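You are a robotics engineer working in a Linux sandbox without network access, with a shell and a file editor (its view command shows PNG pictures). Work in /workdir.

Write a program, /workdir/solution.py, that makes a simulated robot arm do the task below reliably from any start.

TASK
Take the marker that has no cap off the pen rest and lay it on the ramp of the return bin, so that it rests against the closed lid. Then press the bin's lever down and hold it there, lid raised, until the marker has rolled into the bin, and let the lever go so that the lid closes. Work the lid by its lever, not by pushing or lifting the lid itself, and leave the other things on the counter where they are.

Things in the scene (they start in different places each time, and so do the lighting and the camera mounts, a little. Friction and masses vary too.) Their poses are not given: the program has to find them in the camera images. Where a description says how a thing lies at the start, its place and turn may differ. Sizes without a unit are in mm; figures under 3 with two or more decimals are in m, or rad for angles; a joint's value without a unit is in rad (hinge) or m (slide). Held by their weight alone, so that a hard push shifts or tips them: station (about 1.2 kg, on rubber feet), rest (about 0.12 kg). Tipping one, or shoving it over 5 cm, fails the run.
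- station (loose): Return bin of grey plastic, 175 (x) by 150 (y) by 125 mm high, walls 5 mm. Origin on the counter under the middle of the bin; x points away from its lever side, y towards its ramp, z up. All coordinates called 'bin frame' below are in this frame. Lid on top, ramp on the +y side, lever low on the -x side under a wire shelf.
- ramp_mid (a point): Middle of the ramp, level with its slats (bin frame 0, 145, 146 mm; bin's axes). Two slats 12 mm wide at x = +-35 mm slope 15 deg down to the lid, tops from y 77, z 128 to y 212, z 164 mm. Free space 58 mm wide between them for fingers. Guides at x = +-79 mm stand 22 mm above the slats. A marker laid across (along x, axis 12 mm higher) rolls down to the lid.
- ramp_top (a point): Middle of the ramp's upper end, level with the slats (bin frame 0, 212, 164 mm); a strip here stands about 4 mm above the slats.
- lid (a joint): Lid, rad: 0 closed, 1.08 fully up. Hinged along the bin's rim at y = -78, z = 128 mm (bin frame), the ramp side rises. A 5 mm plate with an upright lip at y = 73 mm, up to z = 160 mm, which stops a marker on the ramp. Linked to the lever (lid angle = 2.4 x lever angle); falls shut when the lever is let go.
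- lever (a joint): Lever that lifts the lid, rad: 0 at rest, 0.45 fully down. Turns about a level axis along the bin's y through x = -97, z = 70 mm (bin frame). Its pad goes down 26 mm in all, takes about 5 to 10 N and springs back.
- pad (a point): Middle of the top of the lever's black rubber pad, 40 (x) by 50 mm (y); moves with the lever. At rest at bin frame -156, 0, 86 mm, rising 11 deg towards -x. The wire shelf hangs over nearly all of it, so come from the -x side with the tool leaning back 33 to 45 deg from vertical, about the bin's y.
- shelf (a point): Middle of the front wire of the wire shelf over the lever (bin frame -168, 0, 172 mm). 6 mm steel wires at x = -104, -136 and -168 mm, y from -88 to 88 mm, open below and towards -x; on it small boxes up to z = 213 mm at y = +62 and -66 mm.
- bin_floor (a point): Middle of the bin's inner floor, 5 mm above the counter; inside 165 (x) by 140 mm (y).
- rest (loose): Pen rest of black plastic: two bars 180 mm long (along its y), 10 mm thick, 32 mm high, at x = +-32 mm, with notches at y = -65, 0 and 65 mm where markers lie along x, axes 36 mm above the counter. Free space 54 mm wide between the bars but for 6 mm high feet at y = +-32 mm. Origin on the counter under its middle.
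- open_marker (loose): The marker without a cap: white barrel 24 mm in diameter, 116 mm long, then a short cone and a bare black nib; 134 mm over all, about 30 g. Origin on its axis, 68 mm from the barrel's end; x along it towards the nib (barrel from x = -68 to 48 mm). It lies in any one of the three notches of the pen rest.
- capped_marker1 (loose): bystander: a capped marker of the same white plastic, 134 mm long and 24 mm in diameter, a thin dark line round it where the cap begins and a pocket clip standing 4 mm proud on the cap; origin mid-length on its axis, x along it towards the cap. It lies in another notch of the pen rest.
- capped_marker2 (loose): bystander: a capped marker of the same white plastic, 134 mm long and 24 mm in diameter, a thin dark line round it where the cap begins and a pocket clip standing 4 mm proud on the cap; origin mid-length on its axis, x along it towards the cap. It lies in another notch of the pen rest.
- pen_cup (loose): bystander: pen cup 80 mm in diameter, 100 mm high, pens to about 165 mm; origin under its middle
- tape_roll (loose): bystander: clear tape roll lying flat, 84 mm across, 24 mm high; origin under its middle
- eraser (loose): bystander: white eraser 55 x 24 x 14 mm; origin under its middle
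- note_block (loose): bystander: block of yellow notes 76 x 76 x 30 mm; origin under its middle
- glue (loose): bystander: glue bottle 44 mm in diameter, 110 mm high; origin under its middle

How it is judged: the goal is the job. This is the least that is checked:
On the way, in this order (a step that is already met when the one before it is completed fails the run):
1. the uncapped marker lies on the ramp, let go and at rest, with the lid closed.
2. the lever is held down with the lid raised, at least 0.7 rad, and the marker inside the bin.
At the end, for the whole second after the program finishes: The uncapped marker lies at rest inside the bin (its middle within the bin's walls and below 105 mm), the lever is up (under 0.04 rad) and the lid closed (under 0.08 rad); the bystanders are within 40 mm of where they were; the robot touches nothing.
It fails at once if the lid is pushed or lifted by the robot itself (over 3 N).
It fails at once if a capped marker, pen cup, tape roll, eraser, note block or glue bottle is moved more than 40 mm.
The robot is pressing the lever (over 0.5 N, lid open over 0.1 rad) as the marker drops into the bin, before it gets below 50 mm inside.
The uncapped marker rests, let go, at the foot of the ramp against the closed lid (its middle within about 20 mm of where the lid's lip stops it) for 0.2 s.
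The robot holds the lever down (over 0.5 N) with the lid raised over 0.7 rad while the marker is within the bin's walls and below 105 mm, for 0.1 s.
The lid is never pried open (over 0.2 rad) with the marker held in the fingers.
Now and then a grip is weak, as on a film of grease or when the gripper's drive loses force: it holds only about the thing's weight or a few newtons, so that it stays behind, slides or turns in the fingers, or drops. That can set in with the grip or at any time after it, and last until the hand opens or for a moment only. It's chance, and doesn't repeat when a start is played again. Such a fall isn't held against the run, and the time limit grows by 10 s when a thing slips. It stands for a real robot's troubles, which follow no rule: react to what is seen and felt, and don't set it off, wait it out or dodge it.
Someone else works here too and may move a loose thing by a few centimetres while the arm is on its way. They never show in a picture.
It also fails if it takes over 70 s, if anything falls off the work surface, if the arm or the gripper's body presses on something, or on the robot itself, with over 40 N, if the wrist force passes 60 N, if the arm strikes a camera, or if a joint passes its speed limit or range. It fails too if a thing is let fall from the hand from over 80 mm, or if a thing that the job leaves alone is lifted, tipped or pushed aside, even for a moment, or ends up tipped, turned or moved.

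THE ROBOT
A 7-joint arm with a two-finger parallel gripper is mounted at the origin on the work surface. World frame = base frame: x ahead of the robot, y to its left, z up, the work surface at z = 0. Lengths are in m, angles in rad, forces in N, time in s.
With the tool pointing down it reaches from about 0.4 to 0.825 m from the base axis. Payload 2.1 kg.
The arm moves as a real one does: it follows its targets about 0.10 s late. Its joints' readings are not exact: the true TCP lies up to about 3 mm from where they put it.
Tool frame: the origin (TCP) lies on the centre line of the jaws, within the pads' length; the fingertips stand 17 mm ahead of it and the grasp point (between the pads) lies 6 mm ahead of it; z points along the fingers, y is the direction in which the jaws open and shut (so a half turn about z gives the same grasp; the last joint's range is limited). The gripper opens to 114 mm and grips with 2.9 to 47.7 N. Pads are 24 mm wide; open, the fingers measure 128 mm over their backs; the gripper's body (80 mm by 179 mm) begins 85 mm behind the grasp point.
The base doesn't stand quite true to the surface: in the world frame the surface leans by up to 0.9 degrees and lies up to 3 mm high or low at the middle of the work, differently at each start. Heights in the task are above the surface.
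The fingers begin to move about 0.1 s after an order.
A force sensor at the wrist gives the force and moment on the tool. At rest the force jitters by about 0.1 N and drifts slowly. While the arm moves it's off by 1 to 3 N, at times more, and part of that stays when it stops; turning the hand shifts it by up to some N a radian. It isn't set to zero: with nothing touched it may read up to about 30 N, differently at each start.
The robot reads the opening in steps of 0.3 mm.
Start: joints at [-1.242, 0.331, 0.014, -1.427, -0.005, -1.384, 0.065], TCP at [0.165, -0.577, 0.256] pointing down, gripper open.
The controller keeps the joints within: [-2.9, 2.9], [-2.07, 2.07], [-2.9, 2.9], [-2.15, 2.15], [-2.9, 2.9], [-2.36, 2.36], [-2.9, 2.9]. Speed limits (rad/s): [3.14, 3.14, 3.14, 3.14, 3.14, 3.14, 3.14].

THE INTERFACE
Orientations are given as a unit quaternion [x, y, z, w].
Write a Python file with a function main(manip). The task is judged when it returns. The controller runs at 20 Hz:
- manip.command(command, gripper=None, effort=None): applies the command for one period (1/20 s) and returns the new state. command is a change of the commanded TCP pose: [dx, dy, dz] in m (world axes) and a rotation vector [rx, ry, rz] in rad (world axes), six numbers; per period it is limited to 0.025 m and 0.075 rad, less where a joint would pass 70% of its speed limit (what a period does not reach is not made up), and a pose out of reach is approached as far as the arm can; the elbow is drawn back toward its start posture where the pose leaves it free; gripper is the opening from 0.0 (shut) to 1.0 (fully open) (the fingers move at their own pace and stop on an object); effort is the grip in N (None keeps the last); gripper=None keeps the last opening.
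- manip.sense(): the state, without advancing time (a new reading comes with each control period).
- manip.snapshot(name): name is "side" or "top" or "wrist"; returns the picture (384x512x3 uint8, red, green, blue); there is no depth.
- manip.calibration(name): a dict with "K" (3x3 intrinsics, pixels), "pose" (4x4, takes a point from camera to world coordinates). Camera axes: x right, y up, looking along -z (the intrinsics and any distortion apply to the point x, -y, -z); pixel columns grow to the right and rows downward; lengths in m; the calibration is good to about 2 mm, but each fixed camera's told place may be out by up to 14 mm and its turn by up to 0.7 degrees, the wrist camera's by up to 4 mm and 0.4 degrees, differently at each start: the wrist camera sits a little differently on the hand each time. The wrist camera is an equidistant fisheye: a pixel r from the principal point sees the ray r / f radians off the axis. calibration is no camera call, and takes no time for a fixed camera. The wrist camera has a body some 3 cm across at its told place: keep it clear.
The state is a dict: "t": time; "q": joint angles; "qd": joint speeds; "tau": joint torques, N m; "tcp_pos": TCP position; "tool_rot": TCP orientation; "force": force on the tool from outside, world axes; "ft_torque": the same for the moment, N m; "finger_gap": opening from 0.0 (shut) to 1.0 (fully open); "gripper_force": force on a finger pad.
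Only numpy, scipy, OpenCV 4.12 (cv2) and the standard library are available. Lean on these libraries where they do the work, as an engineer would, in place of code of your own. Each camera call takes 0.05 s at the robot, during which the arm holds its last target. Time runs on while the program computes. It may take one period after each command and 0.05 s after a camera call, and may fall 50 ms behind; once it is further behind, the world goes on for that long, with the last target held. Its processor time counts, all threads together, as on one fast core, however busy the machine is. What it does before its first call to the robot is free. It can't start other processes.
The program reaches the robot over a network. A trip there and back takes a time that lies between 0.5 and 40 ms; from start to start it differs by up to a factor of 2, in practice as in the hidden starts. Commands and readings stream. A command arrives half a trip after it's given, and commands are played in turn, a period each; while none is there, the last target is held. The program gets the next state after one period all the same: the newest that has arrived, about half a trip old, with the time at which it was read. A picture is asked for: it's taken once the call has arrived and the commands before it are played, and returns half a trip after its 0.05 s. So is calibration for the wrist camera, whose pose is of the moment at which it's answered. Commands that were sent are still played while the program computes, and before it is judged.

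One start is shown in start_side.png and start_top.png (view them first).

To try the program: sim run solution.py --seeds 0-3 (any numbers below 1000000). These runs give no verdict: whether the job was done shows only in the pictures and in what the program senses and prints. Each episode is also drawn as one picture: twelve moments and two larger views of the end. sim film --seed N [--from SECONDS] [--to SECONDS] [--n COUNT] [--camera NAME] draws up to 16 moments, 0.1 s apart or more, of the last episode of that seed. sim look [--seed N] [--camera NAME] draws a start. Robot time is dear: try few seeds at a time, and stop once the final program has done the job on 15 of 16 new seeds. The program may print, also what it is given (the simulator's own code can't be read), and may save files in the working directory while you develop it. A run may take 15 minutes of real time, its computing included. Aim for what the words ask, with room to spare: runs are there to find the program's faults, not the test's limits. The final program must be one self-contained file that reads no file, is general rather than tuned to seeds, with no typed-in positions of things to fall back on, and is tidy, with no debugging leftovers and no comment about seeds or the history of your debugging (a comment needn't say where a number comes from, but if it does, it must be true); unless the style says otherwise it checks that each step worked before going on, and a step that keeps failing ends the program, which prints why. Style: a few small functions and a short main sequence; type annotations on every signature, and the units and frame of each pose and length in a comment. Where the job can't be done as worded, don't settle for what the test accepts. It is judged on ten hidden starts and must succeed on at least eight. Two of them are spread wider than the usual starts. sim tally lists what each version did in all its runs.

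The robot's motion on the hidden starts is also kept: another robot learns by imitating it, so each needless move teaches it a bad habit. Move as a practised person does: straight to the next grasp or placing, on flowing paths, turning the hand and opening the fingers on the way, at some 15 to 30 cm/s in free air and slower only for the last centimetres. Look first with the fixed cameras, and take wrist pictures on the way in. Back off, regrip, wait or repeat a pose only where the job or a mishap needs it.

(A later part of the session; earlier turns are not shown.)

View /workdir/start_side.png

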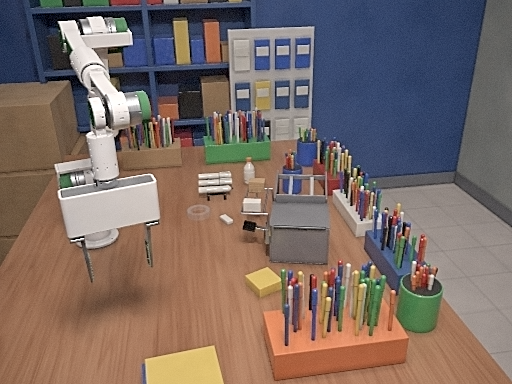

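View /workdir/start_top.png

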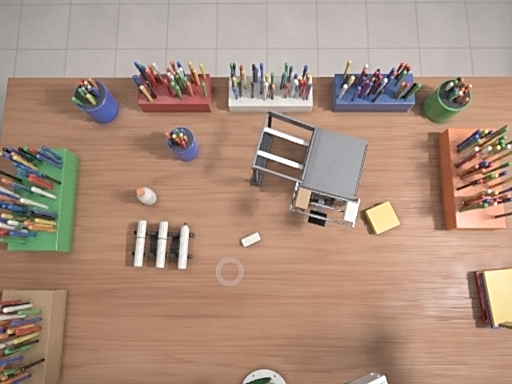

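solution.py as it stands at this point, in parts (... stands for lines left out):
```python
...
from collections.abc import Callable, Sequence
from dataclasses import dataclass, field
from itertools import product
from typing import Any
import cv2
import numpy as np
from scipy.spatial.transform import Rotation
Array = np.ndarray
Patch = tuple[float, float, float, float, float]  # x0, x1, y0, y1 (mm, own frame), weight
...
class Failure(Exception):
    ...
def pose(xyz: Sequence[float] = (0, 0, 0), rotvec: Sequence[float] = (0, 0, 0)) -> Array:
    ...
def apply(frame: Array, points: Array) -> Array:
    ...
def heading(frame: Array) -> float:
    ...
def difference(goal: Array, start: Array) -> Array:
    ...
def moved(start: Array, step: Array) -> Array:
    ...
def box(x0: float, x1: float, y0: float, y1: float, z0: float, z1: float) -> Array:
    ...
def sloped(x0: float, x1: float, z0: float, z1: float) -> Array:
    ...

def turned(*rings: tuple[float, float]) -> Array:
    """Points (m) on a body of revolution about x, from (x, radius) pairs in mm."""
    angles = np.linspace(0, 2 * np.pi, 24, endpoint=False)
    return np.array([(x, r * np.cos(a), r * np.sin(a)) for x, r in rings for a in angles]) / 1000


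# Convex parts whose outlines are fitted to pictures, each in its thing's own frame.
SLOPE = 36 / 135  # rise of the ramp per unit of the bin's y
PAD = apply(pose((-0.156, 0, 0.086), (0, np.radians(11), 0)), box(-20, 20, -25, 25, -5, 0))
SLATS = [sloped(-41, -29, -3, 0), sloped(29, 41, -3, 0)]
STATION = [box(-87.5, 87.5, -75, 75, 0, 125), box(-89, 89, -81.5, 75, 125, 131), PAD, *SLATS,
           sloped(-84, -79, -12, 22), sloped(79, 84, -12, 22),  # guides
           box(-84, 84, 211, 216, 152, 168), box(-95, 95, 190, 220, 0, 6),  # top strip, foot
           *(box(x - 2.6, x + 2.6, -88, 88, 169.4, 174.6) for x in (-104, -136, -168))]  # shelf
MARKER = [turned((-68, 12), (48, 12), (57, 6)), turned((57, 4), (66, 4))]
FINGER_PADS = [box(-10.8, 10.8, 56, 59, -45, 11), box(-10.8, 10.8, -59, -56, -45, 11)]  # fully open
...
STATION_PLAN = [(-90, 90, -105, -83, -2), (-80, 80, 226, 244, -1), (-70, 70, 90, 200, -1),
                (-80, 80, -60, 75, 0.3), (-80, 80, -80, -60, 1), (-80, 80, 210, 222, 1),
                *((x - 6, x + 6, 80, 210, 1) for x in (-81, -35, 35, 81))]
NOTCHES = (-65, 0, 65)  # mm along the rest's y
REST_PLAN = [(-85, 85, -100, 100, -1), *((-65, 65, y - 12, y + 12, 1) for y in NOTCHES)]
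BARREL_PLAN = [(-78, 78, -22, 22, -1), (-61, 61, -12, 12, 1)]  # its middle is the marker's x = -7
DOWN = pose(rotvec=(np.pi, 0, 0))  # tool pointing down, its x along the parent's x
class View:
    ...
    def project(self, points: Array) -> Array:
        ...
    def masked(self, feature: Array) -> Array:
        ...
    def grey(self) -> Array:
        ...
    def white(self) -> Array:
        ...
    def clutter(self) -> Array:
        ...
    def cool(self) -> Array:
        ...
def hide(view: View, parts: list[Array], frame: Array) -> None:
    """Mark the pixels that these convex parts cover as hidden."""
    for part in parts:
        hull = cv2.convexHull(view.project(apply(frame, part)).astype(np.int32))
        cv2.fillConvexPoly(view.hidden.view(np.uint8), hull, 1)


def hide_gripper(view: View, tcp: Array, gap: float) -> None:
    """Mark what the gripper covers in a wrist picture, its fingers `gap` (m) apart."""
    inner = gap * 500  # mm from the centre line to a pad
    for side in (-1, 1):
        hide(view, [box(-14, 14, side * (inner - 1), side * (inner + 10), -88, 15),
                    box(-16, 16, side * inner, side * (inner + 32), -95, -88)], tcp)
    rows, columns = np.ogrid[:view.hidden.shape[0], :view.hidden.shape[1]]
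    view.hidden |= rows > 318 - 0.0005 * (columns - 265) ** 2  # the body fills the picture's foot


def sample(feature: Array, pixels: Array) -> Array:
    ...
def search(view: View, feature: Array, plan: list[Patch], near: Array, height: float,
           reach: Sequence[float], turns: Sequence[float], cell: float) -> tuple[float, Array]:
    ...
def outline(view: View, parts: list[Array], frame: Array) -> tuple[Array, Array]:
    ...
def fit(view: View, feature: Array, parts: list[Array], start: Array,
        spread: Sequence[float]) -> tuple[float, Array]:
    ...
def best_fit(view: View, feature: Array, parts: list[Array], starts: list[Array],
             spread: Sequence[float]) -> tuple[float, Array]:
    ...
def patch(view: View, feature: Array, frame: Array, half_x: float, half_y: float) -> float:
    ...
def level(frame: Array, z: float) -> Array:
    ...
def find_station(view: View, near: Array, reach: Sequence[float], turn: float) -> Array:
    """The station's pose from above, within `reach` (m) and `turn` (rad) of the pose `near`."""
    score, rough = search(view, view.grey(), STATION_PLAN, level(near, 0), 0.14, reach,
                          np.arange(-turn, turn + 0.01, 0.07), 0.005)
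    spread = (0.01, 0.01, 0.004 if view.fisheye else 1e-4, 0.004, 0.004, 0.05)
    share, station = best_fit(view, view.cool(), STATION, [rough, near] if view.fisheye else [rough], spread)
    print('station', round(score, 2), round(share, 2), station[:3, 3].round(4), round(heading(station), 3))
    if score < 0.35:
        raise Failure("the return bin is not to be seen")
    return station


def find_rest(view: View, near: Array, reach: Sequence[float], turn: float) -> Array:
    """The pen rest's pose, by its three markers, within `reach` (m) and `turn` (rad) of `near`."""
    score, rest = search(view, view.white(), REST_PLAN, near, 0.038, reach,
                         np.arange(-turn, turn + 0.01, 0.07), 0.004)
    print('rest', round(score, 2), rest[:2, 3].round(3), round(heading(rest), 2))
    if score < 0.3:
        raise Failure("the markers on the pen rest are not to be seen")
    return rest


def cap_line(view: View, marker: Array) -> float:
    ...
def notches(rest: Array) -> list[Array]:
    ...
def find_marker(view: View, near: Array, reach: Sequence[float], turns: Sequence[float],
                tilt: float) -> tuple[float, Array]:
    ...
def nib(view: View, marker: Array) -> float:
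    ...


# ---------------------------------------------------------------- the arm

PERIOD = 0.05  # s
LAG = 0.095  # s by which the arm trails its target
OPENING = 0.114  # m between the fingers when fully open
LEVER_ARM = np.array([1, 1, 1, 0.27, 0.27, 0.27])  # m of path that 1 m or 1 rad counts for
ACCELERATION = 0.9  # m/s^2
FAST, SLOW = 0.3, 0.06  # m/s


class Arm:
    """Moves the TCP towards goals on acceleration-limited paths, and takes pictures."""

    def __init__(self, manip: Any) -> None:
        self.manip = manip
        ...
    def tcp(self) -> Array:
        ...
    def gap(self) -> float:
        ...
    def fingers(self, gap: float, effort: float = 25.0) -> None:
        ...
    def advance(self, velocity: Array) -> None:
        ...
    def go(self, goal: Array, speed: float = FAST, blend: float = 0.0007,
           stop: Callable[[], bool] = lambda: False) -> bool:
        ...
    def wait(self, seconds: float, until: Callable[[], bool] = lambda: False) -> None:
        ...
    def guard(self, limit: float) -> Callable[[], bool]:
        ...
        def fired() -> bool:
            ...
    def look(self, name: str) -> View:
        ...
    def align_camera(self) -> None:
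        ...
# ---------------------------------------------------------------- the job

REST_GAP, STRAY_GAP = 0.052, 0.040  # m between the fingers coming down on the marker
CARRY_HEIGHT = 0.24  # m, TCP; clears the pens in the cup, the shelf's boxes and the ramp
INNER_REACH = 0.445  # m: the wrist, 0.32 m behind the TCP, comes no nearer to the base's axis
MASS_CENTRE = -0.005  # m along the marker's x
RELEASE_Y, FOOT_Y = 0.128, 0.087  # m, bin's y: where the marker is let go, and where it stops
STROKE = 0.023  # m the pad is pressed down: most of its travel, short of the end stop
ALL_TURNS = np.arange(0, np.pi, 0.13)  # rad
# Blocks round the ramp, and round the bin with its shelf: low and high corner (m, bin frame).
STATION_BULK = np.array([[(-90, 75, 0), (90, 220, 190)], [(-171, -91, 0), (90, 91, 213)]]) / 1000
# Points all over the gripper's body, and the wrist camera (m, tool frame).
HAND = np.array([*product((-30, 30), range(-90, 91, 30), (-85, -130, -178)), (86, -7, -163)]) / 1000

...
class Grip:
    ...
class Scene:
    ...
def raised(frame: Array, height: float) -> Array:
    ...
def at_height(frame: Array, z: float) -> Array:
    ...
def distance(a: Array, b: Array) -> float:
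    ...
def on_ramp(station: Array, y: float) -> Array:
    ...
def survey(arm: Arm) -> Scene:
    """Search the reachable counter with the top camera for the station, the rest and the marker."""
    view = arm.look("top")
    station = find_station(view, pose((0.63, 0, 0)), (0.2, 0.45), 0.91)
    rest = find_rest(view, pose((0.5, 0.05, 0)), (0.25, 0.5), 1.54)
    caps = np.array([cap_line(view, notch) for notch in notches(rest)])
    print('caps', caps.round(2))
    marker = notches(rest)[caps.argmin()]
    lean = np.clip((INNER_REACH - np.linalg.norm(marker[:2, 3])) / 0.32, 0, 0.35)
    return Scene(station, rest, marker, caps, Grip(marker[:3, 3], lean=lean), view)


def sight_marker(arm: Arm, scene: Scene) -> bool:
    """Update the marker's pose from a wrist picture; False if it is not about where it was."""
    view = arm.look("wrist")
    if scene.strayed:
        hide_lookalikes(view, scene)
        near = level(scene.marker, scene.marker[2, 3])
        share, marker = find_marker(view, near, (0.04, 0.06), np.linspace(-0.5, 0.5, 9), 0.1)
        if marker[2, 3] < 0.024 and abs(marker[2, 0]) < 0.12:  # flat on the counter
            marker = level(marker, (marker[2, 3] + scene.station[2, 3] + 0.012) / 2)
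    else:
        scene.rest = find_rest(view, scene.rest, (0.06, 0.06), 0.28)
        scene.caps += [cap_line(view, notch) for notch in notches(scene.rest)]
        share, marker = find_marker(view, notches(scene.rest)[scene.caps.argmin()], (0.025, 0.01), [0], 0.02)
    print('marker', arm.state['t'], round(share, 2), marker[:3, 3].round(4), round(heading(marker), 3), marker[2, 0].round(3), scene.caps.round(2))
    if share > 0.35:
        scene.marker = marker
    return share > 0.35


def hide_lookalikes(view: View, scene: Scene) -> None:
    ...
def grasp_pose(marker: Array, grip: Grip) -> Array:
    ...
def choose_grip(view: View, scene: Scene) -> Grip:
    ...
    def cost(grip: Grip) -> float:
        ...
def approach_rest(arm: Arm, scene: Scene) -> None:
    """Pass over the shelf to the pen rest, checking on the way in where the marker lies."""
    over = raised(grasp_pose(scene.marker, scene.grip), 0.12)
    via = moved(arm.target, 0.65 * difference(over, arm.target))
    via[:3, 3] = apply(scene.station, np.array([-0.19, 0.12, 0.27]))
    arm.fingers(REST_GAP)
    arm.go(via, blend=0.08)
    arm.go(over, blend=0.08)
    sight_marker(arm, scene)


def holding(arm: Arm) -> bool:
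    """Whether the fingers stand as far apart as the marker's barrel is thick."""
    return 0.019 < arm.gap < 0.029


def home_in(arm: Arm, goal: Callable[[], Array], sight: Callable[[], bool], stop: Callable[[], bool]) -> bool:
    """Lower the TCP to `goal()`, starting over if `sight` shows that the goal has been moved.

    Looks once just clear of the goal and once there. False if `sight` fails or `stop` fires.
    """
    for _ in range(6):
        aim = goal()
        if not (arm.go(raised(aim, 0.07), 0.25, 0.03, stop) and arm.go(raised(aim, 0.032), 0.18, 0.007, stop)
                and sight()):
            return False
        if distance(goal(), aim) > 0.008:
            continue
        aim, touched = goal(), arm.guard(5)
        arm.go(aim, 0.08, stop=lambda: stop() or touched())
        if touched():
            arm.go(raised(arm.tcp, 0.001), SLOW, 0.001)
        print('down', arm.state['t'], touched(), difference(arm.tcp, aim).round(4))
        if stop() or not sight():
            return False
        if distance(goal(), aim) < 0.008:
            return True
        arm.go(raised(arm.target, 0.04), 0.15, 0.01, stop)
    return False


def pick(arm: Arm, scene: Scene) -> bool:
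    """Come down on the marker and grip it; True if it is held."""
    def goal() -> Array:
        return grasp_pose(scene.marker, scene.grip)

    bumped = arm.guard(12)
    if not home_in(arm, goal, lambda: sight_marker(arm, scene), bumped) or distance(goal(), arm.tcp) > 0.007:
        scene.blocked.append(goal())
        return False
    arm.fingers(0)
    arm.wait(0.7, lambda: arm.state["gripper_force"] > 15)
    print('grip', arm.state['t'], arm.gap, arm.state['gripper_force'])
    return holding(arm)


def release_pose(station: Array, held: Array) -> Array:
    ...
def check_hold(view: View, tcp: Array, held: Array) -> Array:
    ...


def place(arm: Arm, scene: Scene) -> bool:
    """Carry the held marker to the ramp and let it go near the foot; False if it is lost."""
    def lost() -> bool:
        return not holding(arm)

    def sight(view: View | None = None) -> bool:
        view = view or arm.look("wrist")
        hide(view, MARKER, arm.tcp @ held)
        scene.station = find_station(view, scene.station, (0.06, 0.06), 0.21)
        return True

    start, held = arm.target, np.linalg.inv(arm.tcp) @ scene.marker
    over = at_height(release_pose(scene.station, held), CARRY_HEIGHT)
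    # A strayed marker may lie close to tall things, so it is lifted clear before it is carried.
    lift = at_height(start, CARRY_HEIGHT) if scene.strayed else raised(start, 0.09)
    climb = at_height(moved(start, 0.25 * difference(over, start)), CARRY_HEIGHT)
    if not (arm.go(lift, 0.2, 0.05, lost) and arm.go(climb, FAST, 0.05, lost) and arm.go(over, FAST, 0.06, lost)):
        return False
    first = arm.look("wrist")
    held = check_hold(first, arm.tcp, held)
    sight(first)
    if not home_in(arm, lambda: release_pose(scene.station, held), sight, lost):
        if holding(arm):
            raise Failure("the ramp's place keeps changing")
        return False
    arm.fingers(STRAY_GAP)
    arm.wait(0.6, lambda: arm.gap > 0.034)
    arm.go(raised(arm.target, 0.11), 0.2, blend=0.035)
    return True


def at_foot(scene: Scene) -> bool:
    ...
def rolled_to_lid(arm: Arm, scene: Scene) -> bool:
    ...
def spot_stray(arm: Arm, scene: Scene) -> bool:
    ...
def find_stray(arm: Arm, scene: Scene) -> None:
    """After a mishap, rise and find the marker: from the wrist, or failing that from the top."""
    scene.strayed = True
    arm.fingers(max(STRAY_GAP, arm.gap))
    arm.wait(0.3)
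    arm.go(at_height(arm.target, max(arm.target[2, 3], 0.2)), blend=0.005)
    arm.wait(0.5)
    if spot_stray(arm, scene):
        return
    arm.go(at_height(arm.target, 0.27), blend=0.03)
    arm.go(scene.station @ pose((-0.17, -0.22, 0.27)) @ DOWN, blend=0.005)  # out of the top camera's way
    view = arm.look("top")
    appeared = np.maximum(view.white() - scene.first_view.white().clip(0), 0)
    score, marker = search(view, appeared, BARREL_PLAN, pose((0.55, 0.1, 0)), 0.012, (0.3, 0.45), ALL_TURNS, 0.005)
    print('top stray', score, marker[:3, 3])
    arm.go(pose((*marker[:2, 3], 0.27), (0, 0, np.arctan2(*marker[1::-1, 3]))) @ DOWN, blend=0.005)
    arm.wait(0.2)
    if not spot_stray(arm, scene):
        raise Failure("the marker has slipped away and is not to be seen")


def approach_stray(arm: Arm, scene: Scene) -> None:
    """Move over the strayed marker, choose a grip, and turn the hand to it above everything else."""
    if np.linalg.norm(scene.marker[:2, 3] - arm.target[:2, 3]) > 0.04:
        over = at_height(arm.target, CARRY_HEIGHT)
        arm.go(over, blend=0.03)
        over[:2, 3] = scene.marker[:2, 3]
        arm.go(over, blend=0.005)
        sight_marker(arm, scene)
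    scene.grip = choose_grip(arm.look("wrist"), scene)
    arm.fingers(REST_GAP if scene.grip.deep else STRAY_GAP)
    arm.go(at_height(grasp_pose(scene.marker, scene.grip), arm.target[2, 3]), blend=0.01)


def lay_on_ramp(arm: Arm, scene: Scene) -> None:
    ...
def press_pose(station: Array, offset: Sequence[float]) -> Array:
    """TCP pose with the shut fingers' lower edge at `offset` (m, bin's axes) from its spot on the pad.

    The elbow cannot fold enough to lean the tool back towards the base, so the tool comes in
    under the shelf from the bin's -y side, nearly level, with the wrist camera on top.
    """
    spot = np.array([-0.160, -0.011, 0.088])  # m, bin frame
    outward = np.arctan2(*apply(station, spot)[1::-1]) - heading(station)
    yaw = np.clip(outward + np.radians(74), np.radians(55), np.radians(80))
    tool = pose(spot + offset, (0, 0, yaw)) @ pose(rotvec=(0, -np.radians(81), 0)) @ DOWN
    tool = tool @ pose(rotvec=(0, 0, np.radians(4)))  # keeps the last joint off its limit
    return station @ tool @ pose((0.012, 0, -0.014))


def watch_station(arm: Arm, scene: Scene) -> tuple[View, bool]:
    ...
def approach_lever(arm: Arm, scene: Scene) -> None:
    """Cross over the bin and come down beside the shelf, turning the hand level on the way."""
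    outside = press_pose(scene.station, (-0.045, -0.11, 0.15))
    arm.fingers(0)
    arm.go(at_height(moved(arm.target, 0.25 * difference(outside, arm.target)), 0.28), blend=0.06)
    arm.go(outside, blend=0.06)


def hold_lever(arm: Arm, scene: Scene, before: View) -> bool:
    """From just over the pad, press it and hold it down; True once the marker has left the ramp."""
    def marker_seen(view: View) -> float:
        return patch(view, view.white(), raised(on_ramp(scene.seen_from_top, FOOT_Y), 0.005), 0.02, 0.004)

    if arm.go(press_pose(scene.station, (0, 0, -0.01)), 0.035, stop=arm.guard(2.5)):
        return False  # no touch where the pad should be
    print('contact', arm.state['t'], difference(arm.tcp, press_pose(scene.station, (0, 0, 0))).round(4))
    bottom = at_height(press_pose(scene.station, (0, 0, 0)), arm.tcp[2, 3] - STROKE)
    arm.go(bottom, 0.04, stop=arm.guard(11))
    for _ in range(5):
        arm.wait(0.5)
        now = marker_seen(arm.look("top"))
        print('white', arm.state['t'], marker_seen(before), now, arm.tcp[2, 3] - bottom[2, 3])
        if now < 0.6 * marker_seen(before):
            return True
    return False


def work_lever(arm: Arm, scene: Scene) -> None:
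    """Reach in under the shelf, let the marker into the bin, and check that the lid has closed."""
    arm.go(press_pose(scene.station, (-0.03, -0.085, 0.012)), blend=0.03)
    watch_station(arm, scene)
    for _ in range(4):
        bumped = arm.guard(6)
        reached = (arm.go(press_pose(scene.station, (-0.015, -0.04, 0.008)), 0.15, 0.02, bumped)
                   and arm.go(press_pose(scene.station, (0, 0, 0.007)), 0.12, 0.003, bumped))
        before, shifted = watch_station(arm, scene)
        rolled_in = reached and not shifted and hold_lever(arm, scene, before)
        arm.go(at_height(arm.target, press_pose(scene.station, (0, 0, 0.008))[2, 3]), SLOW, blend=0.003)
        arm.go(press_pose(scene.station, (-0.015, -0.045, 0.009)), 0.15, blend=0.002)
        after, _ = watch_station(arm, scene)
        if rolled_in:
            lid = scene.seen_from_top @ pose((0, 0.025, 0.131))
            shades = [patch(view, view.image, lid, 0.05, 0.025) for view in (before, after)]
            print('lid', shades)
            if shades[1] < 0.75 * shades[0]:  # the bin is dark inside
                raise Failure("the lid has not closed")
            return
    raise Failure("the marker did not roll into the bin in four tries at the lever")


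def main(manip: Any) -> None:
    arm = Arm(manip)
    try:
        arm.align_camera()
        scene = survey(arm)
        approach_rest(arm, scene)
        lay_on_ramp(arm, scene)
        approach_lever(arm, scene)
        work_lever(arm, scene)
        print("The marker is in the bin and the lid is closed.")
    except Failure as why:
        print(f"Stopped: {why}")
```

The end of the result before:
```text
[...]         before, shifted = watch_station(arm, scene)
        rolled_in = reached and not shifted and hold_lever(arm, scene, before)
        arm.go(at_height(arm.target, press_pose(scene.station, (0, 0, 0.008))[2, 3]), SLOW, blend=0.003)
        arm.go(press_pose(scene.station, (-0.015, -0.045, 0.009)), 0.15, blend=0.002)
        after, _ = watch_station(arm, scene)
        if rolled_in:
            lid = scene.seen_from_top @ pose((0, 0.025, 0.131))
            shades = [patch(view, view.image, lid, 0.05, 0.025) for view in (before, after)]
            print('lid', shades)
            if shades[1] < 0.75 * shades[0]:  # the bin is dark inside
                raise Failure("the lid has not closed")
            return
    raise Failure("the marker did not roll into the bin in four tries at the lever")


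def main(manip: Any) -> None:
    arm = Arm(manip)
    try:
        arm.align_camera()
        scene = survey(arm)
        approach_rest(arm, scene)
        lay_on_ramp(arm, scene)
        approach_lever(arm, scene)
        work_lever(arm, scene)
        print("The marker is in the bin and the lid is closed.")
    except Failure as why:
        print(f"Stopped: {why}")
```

```bash
cd /workdir; cp solution.py sol_dbg.py; python3 - <<'E'
import re
s=open('solution.py').read()
def rep(a,b,new):
    global s
    i=s.index(a); j=s.index(b,i); s=s[:i]+new+s[j:]
def sub(a,b):
    global s
    assert a in s,a; s=s.replace(a,b)
s=re.sub(r"^ +print\('.*\n","",s,flags=re.M)
def cut(name):
    global s
    i=s.index('def %s('%name); j=s.index('\n\n\n',i)+3; t=s[i:j]; s=s[:i]+s[j:]; return t
helpers=''.join(cut(n) for n in ('raised','at_height','level','distance'))
sub("def box(",helpers+"def box(")
sub("LEVER_ARM = np.array([1, 1, 1, 0.27, 0.27, 0.27])  # m of path that 1 m or 1 rad counts for\n","")
sub("def pose(","LEVER_ARM = np.array([1, 1, 1, 0.27, 0.27, 0.27])  # m of path that 1 m or 1 rad counts for\n\n\ndef pose(")
s=s.replace("LEVER_ARM","PATH_SCALE")
sub("# Convex parts whose outlines are fitted to pictures, each in its thing's own frame.","# Convex parts whose outlines are fitted to pictures, each in its thing's own frame (the finger\n# pads in the tool frame). Sizes that the task does not give were measured in pictures.")
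sub('''    score, rough = search(view, view.grey(), STATION_PLAN, level(near, 0), 0.14, reach,
                          np.arange''','''    _, rough = search(view, view.grey(), STATION_PLAN, level(near, 0), 0.14, reach,
                      np.arange''')
sub("    if score < 0.35:\n        raise Failure(\"the return","    if share < 0.18:\n        raise Failure(\"the return")
sub("if score < 0.3:","if score < 0.22:")
sub("pose((0.5, 0.05, 0)), (0.25, 0.5)","pose((0.5, 0.08, 0)), (0.25, 0.52)")
sub("    score, marker = search(view, appeared, BARREL_PLAN, pose((0.55, 0.1, 0)), 0.012, (0.3, 0.45), ALL_TURNS, 0.005)\n","    _, marker = search(view, appeared, BARREL_PLAN, pose((0.55, 0.1, 0)), 0.012, (0.3, 0.45), ALL_TURNS, 0.005)\n")
sub("way = np.linalg.norm(difference(goal, self.target) * PATH_SCALE)\n        deadline = self.state[\"t\"] + 2.5 + 1.5 * way / speed","deadline = self.state[\"t\"] + 2.5 + 1.5 * distance(goal, self.target) / speed")
sub("[-0.160, -0.011, 0.088]","[-0.160, -0.011, 0.091]")
sub("np.radians(55), np.radians(80))","np.radians(55), np.radians(86))")
sub("STROKE = 0.023 ","STROKE = 0.0235 ")
sub("(-0.045, -0.11, 0.15)","(-0.045, -0.11, 0.147)")
rep("def hold_lever","def main",'''def hold_lever(arm: Arm, scene: Scene, before: View) -> bool:
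    """From just over the pad, press it and hold it down; True once the marker has left the ramp."""
    def brightness(view: View) -> float:
        foot = raised(on_ramp(scene.seen_from_top, FOOT_Y), 0.005)
        return patch(view, view.image[..., 2], foot, 0.02, 0.004)

    on_pad = press_pose(scene.station, (0, 0, 0))
    if arm.go(raised(on_pad, -0.012), 0.035, stop=arm.guard(3)):
        return False  # no touch where the pad should be
    touch = min(arm.tcp[2, 3], on_pad[2, 3] + 0.003)
    arm.go(at_height(on_pad, touch - STROKE), 0.04, stop=arm.guard(11))
    for _ in range(5):
        arm.wait(0.4)
        if brightness(arm.look("top")) < 0.78 * brightness(before):
            return True
    return False


def work_lever(arm: Arm, scene: Scene) -> None:
    """Reach in under the shelf, let the marker into the bin, and check that the lid has closed."""
    beside, above = (-0.015, -0.042, 0.007), (0, 0, 0.006)  # m from the pad, bin's axes
    arm.go(press_pose(scene.station, (-0.03, -0.085, 0.01)), blend=0.03)
    watch_station(arm, scene)
    for _ in range(4):
        bumped = arm.guard(6)
        reached = (arm.go(press_pose(scene.station, beside), 0.15, 0.02, bumped)
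                   and arm.go(press_pose(scene.station, above), 0.12, 0.003, bumped))
        before, shifted = watch_station(arm, scene)
        rolled_in = reached and not shifted and hold_lever(arm, scene, before)
        arm.go(at_height(arm.target, press_pose(scene.station, above)[2, 3]), SLOW, blend=0.003)
        arm.go(press_pose(scene.station, beside), 0.15, blend=0.002)
        after, _ = watch_station(arm, scene)
        if rolled_in:
            lid = scene.seen_from_top @ pose((0, 0.025, 0.131))
            if patch(after, cv2.absdiff(after.image, before.image), lid, 0.05, 0.04) > 25:
                raise Failure("the lid has not closed")
            return
    raise Failure("the marker did not roll into the bin in four tries at the lever")


''')
sub('''def main(manip: Any) -> None:
''','''def main(manip: Any) -> None:
    """Do the job, or print why it had to stop."""
''')
sub('''    def sight(view: View | None = None) -> bool:
        view = view or arm.look("wrist")
''','''    def sight(view: View) -> bool:
''')
sub("release_pose(scene.station, held), sight, lost)","release_pose(scene.station, held), sight, lost)")
sub("sight: Callable[[], bool], stop: Callable[[], bool]) -> bool:\n    \"\"\"Lower","sight: Callable[[View], bool],\n            stop: Callable[[], bool]) -> bool:\n    \"\"\"Lower")
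sub("and sight()):","and sight(arm.look(\"wrist\"))):"); sub("if stop() or not sight():","if stop() or not sight(arm.look(\"wrist\")):")
sub("def sight_marker(arm: Arm, scene: Scene)","def sight_marker(view: View, scene: Scene)")
sub('''not about where it was."""
    view = arm.look("wrist")
''','''not about where it was."""
''')
sub('''    bumped = arm.guard(12)
    if not home_in(arm, goal, lambda: sight_marker(arm, scene), bumped) or distance(goal(), arm.tcp) > 0.007:
''','''    arrived = home_in(arm, goal, lambda view: sight_marker(view, scene), arm.guard(12))
    if not arrived or distance(goal(), arm.tcp) > 0.008:
''')
sub('''        arm.go(over, blend=0.005)
        sight_marker(arm, scene)
    scene.grip = choose_grip(arm.look("wrist"), scene)''','''        arm.go(over, blend=0.005)
        sight_marker(arm.look("wrist"), scene)
    scene.grip = choose_grip(arm.look("wrist"), scene)''')
sub("    sight_marker(arm, scene)\n","    sight_marker(arm.look(\"wrist\"), scene)\n")
open('solution.py','w').write(s)
E
sed -n '/^def cap_line/,/^def hide_lookalikes/p' solution.py; awk 'length>112' solution.py; grep -n print solution.py; wc -l solution.py
```

```text
def cap_line(view: View, marker: Array) -> float:
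    """Depth (0 to 1) of the darkest thin line across the barrel of a marker at this pose."""
    x, y = np.meshgrid(np.arange(-0.04, 0.04, 0.001), np.linspace(-0.005, 0.005, 7))
    pixels = view.project(apply(marker, np.dstack([x, y, np.full_like(x, 0.011)])))
    shade = sample(view.image[..., 2].astype(np.float32), pixels).mean(axis=0, keepdims=True)
    closed = cv2.morphologyEx(shade, cv2.MORPH_CLOSE, np.ones((1, 11), np.uint8))
    seen = sample(view.hidden.astype(np.float32), pixels).max(axis=0) == 0
    return float(np.max((closed - shade) * seen) / (closed.max() + 1))


def notches(rest: Array) -> list[Array]:
    """Poses of the three markers on the pen rest."""
    return [rest @ pose((0, y / 1000, 0.036)) for y in NOTCHES]


def find_marker(view: View, near: Array, reach: Sequence[float], turns: Sequence[float],
                tilt: float) -> tuple[float, Array]:
    """Share of its outline seen, and pose, of the uncapped marker about the pose `near`.

    It is sought within `reach` (m) at the `turns` (rad), and may slope by about `tilt` (rad).
    """
    white = view.white()
    _, barrel = search(view, white, BARREL_PLAN, near, 0.002, reach, turns, 0.003)
    starts = [near, *(barrel @ pose(rotvec=(0, 0, flip)) @ pose((0.007, 0, 0)) for flip in (0, np.pi))]
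    fits = [fit(view, white, MARKER, start, (0.006, 0.006, 0.005 + 0.05 * tilt, 1e-5, tilt, 0.06))
            for start in starts]
    return max(fits, key=lambda f: f[0] + 2 * nib(view, f[1]) + 0.06 * np.sign(f[1][:3, 0] @ near[:3, 0]))


def nib(view: View, marker: Array) -> float:
    """How much darker and greyer (0 to about 1) the marker's nib is than the places beside it."""
    spots = np.array([[(x, y, 0) for y in (-0.009, 0, 0.009)] for x in (0.060, 0.0615, 0.063)])
    pixels = view.project(apply(marker, spots))
    if sample(view.hidden.view(np.uint8), pixels).any():
        return 0.0
    red, green, _ = sample(view.image, pixels).mean(axis=0).T + 1
    darker = 1 - red[1] / red[::2].min()
    greyer = green[1] / red[1] - (green / red)[::2].max()
    return float(max(0, darker) + 2 * max(0, greyer))


# ---------------------------------------------------------------- the arm

PERIOD = 0.05  # s
LAG = 0.095  # s by which the arm trails its target
OPENING = 0.114  # m between the fingers when fully open
ACCELERATION = 0.9  # m/s^2
FAST, SLOW = 0.3, 0.06  # m/s


class Arm:
    """Moves the TCP towards goals on acceleration-limited paths, and takes pictures."""

    def __init__(self, manip: Any) -> None:
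        self.manip = manip
        self.lenses = {name: manip.calibration(name) for name in ("top", "wrist")}
        self.state = manip.sense()
        self.target = self.tcp
        self.velocity = np.zeros(6)  # of the target, scaled by PATH_SCALE
        self.sent = [(self.state["t"], np.zeros(6))]  # time and step of the latest commands
        self.grip: tuple[float, float | None] = (1.0, None)  # opening (0 to 1), effort (N)
        self.mount = np.linalg.inv(self.tcp) @ self.lenses["wrist"]["pose"]  # camera in the tool frame

    @property
    def tcp(self) -> Array:
        """The tool's pose as the joints tell it."""
        return pose(self.state["tcp_pos"], Rotation.from_quat(self.state["tool_rot"]).as_rotvec())

    @property
    def gap(self) -> float:
        """Opening (m) of the fingers."""
        return self.state["finger_gap"] * OPENING

    def fingers(self, gap: float, effort: float = 25.0) -> None:
        """From the next command on, send the fingers to `gap` (m), gripping with `effort` (N)."""
        self.grip = (gap / OPENING, effort)

    def advance(self, velocity: Array) -> None:
        """One period, changing speed towards `velocity` (m/s, scaled by PATH_SCALE)."""
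        change = velocity - self.velocity
        self.velocity += change * min(1, ACCELERATION * PERIOD / (np.linalg.norm(change) + 1e-9))
        step = self.velocity * PERIOD / PATH_SCALE
        self.state = self.manip.command(step, *self.grip)
        self.sent = [*self.sent[-5:], (self.state["t"], step)]
        # The controller drops what it cannot reach, so draw the target's estimate to the readings.
        pending = sum(s * np.clip((t + LAG - self.state["t"]) / PERIOD, 0, 1) for t, s in self.sent)
        self.target = moved(self.target, step)
        self.target = moved(self.target, 0.08 * difference(moved(self.tcp, pending), self.target))

    def go(self, goal: Array, speed: float = FAST, blend: float = 0.0007,
           stop: Callable[[], bool] = lambda: False) -> bool:
        """Head for the TCP pose `goal` until within `blend` (m) of it; False if `stop` fired first.

        With a wide `blend` the arm is still moving on return, and rounds the corner to the next goal.
        """
        deadline = self.state["t"] + 2.5 + 1.5 * distance(goal, self.target) / speed
        while not stop():
            error = difference(goal, self.target) * PATH_SCALE
            way = np.linalg.norm(error)
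            if way < blend:
                return True
            if self.state["t"] > deadline:
                raise Failure(f"the arm cannot reach {goal[:3, 3].round(3)}")
            self.advance(error / way * min(speed, np.sqrt(ACCELERATION * way), way / 0.11))
        return False

    def wait(self, seconds: float, until: Callable[[], bool] = lambda: False) -> None:
        """Stand still for `seconds`, or until the condition holds."""
        end = self.state["t"] + seconds
        while self.state["t"] < end and not until():
            self.advance(np.zeros(6))

    def guard(self, limit: float) -> Callable[[], bool]:
        """A test for the tool being pushed up by `limit` (N) more than now, or harder from any side."""
        start = self.state["force"]

        def fired() -> bool:
            push = self.state["force"] - start
            return max(push[2], np.linalg.norm(push) - 4) > limit
        return fired

    def look(self, name: str) -> View:
        """A picture from the "top" or the "wrist" camera."""
        self.state = self.manip.sense()
        image, lens = self.manip.snapshot(name), self.lenses[name]
        view = View(image, lens["K"], lens["pose"], name == "wrist", np.zeros(image.shape[:2], bool))
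        if view.fisheye:
            view.camera = self.tcp @ self.mount
            hide_gripper(view, self.tcp, self.gap)
        return view

    def align_camera(self) -> None:
        """Correct the wrist camera's mount by where it sees the fully open fingers."""
        view = self.look("wrist")
        view.hidden[:] = False
        share, seen = fit(view, view.cool(), FINGER_PADS, self.tcp, (0.003, 0.003, 0.002, 1e-5, 1e-5, 0.003))
        if share > 0.35:
            self.mount = np.linalg.inv(seen) @ view.camera


# ---------------------------------------------------------------- the job

REST_GAP, STRAY_GAP = 0.052, 0.040  # m between the fingers coming down on the marker
CARRY_HEIGHT = 0.24  # m, TCP; clears the pens in the cup, the shelf's boxes and the ramp
INNER_REACH = 0.445  # m: the wrist, 0.32 m behind the TCP, comes no nearer to the base's axis
MASS_CENTRE = -0.005  # m along the marker's x
RELEASE_Y, FOOT_Y = 0.128, 0.087  # m, bin's y: where the marker is let go, and where it stops
STROKE = 0.0235  # m the pad is pressed down: most of its travel, short of the end stop
ALL_TURNS = np.arange(0, np.pi, 0.13)  # rad
# Blocks round the ramp, and round the bin with its shelf: low and high corner (m, bin frame).
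STATION_BULK = np.array([[(-90, 75, 0), (90, 220, 190)], [(-171, -91, 0), (90, 91, 213)]]) / 1000
# Points all over the gripper's body, and the wrist camera (m, tool frame).
HAND = np.array([*product((-30, 30), range(-90, 91, 30), (-85, -130, -178)), (86, -7, -163)]) / 1000


@dataclass
class Grip:
    """How the hand takes the marker."""
    facing: Array  # world direction that the tool's x, and so the wrist camera, should be nearer to
    offset: float = 0.0  # m from the marker's centre of mass, towards the camera's side
    lean: float = 0.0  # rad from upright, towards the camera's side
    deep: bool = True  # False: with the fingertips only, as there is no room under the marker


@dataclass
class Scene:
    """What is known of the things on the counter."""
    station: Array  # pose
    rest: Array  # pose
    marker: Array  # pose of the uncapped one
    caps: Array  # per notch, the evidence that its marker has a cap
    grip: Grip
    first_view: View  # the top camera's picture at the start
    seen_from_top: Array | None = None  # the station's pose with the top camera's error in it
    strayed: bool = False  # whether a mishap may have taken the marker out of its notch
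    blocked: list[Array] = field(default_factory=list)  # TCP poses the hand could not get down to


def on_ramp(station: Array, y: float) -> Array:
    """Pose of a marker lying across the ramp at the bin's `y` (m)."""
    return station @ pose((0, y, 0.128 + SLOPE * (y - 0.077) + 0.0124))


def survey(arm: Arm) -> Scene:
    """Search the reachable counter with the top camera for the station, the rest and the marker."""
    view = arm.look("top")
    station = find_station(view, pose((0.63, 0, 0)), (0.2, 0.45), 0.91)
    rest = find_rest(view, pose((0.5, 0.08, 0)), (0.25, 0.52), 1.54)
    caps = np.array([cap_line(view, notch) for notch in notches(rest)])
    marker = notches(rest)[caps.argmin()]
    lean = np.clip((INNER_REACH - np.linalg.norm(marker[:2, 3])) / 0.32, 0, 0.35)
    return Scene(station, rest, marker, caps, Grip(marker[:3, 3], lean=lean), view)


def sight_marker(view: View, scene: Scene) -> bool:
    """Update the marker's pose from a wrist picture; False if it is not about where it was."""
    if scene.strayed:
        hide_lookalikes(view, scene)
        near = level(scene.marker, scene.marker[2, 3])
        share, marker = find_marker(view, near, (0.04, 0.06), np.linspace(-0.5, 0.5, 9), 0.1)
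        if marker[2, 3] < 0.024 and abs(marker[2, 0]) < 0.12:  # flat on the counter
            marker = level(marker, (marker[2, 3] + scene.station[2, 3] + 0.012) / 2)
    else:
        scene.rest = find_rest(view, scene.rest, (0.06, 0.06), 0.28)
        scene.caps += [cap_line(view, notch) for notch in notches(scene.rest)]
        share, marker = find_marker(view, notches(scene.rest)[scene.caps.argmin()], (0.025, 0.01), [0], 0.02)
    if share > 0.35:
        scene.marker = marker
    return share > 0.35


def hide_lookalikes(view: View, scene: Scene) -> None:
    if not (arm.go(lift, 0.2, 0.05, lost) and arm.go(climb, FAST, 0.05, lost) and arm.go(over, FAST, 0.06, lost)):
        share, scene.marker = find_marker(view, on_ramp(scene.station, FOOT_Y + 0.01), (0.015, 0.025), [0], 0.02)
809:    """Do the job, or print why it had to stop."""
818:        print("The marker is in the bin and the lid is closed.")
820:        print(f"Stopped: {why}")
820 solution.py
```

```bash
cd /workdir; python3 - <<'E'
s=open('solution.py').read()
def sub(a,b):
    global s
    assert a in s,a; s=s.replace(a,b)
sub("and arm.go(climb, FAST, 0.05, lost) and arm.go(over","and arm.go(climb, FAST, 0.05, lost)\n            and arm.go(over")
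sub('''        view = arm.look("wrist")
        share, scene.marker = find_marker(view, on_ramp(scene.station, FOOT_Y + 0.01), (0.015''','''        near = on_ramp(scene.station, FOOT_Y + 0.01)
        share, scene.marker = find_marker(arm.look("wrist"), near, (0.015''')
sub('''        self.grip: tuple[float, float | None] = (1.0, None)  # opening (0 to 1), effort (N)
''','''        self.opening = 1.0  # ordered, from 0 (shut) to 1
''')
sub('''gap: float, effort: float = 25.0) -> None:
        """From the next command on, send the fingers to `gap` (m), gripping with `effort` (N)."""
        self.grip = (gap / OPENING, effort)''','''gap: float) -> None:
        """From the next command on, send the fingers to `gap` (m)."""
        self.opening = gap / OPENING''')
sub("self.manip.command(step, *self.grip)","self.manip.command(step, self.opening, EFFORT)")
sub("ACCELERATION = 0.9","EFFORT = 25.0  # N of grip\nACCELERATION = 0.9")
sub('["gripper_force"] > 15','["gripper_force"] > 0.6 * EFFORT')
sub("FAST, SLOW = 0.3, 0.06  # m/s","FAST, SLOW = 0.3, 0.06  # m/s; the speeds given to Arm.go are in m/s too")
open('solution.py','w').write(s)
E
sim run solution.py --seeds 100-103 | grep -v printed
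```

```text
seed 100: ran (16.97 s, 0.05 s of it while the program computed)
  peaks (forces smoothed over 0.04 s; joint_speed as a share of its limit): {'wrist_N': 8.63, 'joint_speed': 0.57}
    The marker is in the bin and the lid is closed.
seed 101: ran (17.07 s, 0.05 s of it while the program computed)
  peaks (forces smoothed over 0.04 s; joint_speed as a share of its limit): {'wrist_N': 8.15, 'joint_speed': 0.61}
    The marker is in the bin and the lid is closed.
seed 102: ran (16.82 s, 0.06 s of it while the program computed)
  peaks (forces smoothed over 0.04 s; joint_speed as a share of its limit): {'wrist_N': 8.73, 'joint_speed': 0.62}; upsets: ['station was moved 26 mm at 7.0 s']
    The marker is in the bin and the lid is closed.
seed 103: ran (17.12 s, 0.05 s of it while the program computed)
  peaks (forces smoothed over 0.04 s; joint_speed as a share of its limit): {'wrist_N': 8.15, 'joint_speed': 0.58}; upsets: ['station was moved 18 mm at 7.3 s']
    The marker is in the bin and the lid is closed.
seed 100 drawn, picture: /workdir/pics/film_52_100.png
seed 101 drawn, picture: /workdir/pics/film_52_101.png
seed 102 drawn, picture: /workdir/pics/film_52_102.png
seed 103 drawn, picture: /workdir/pics/film_52_103.png
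4 run
```

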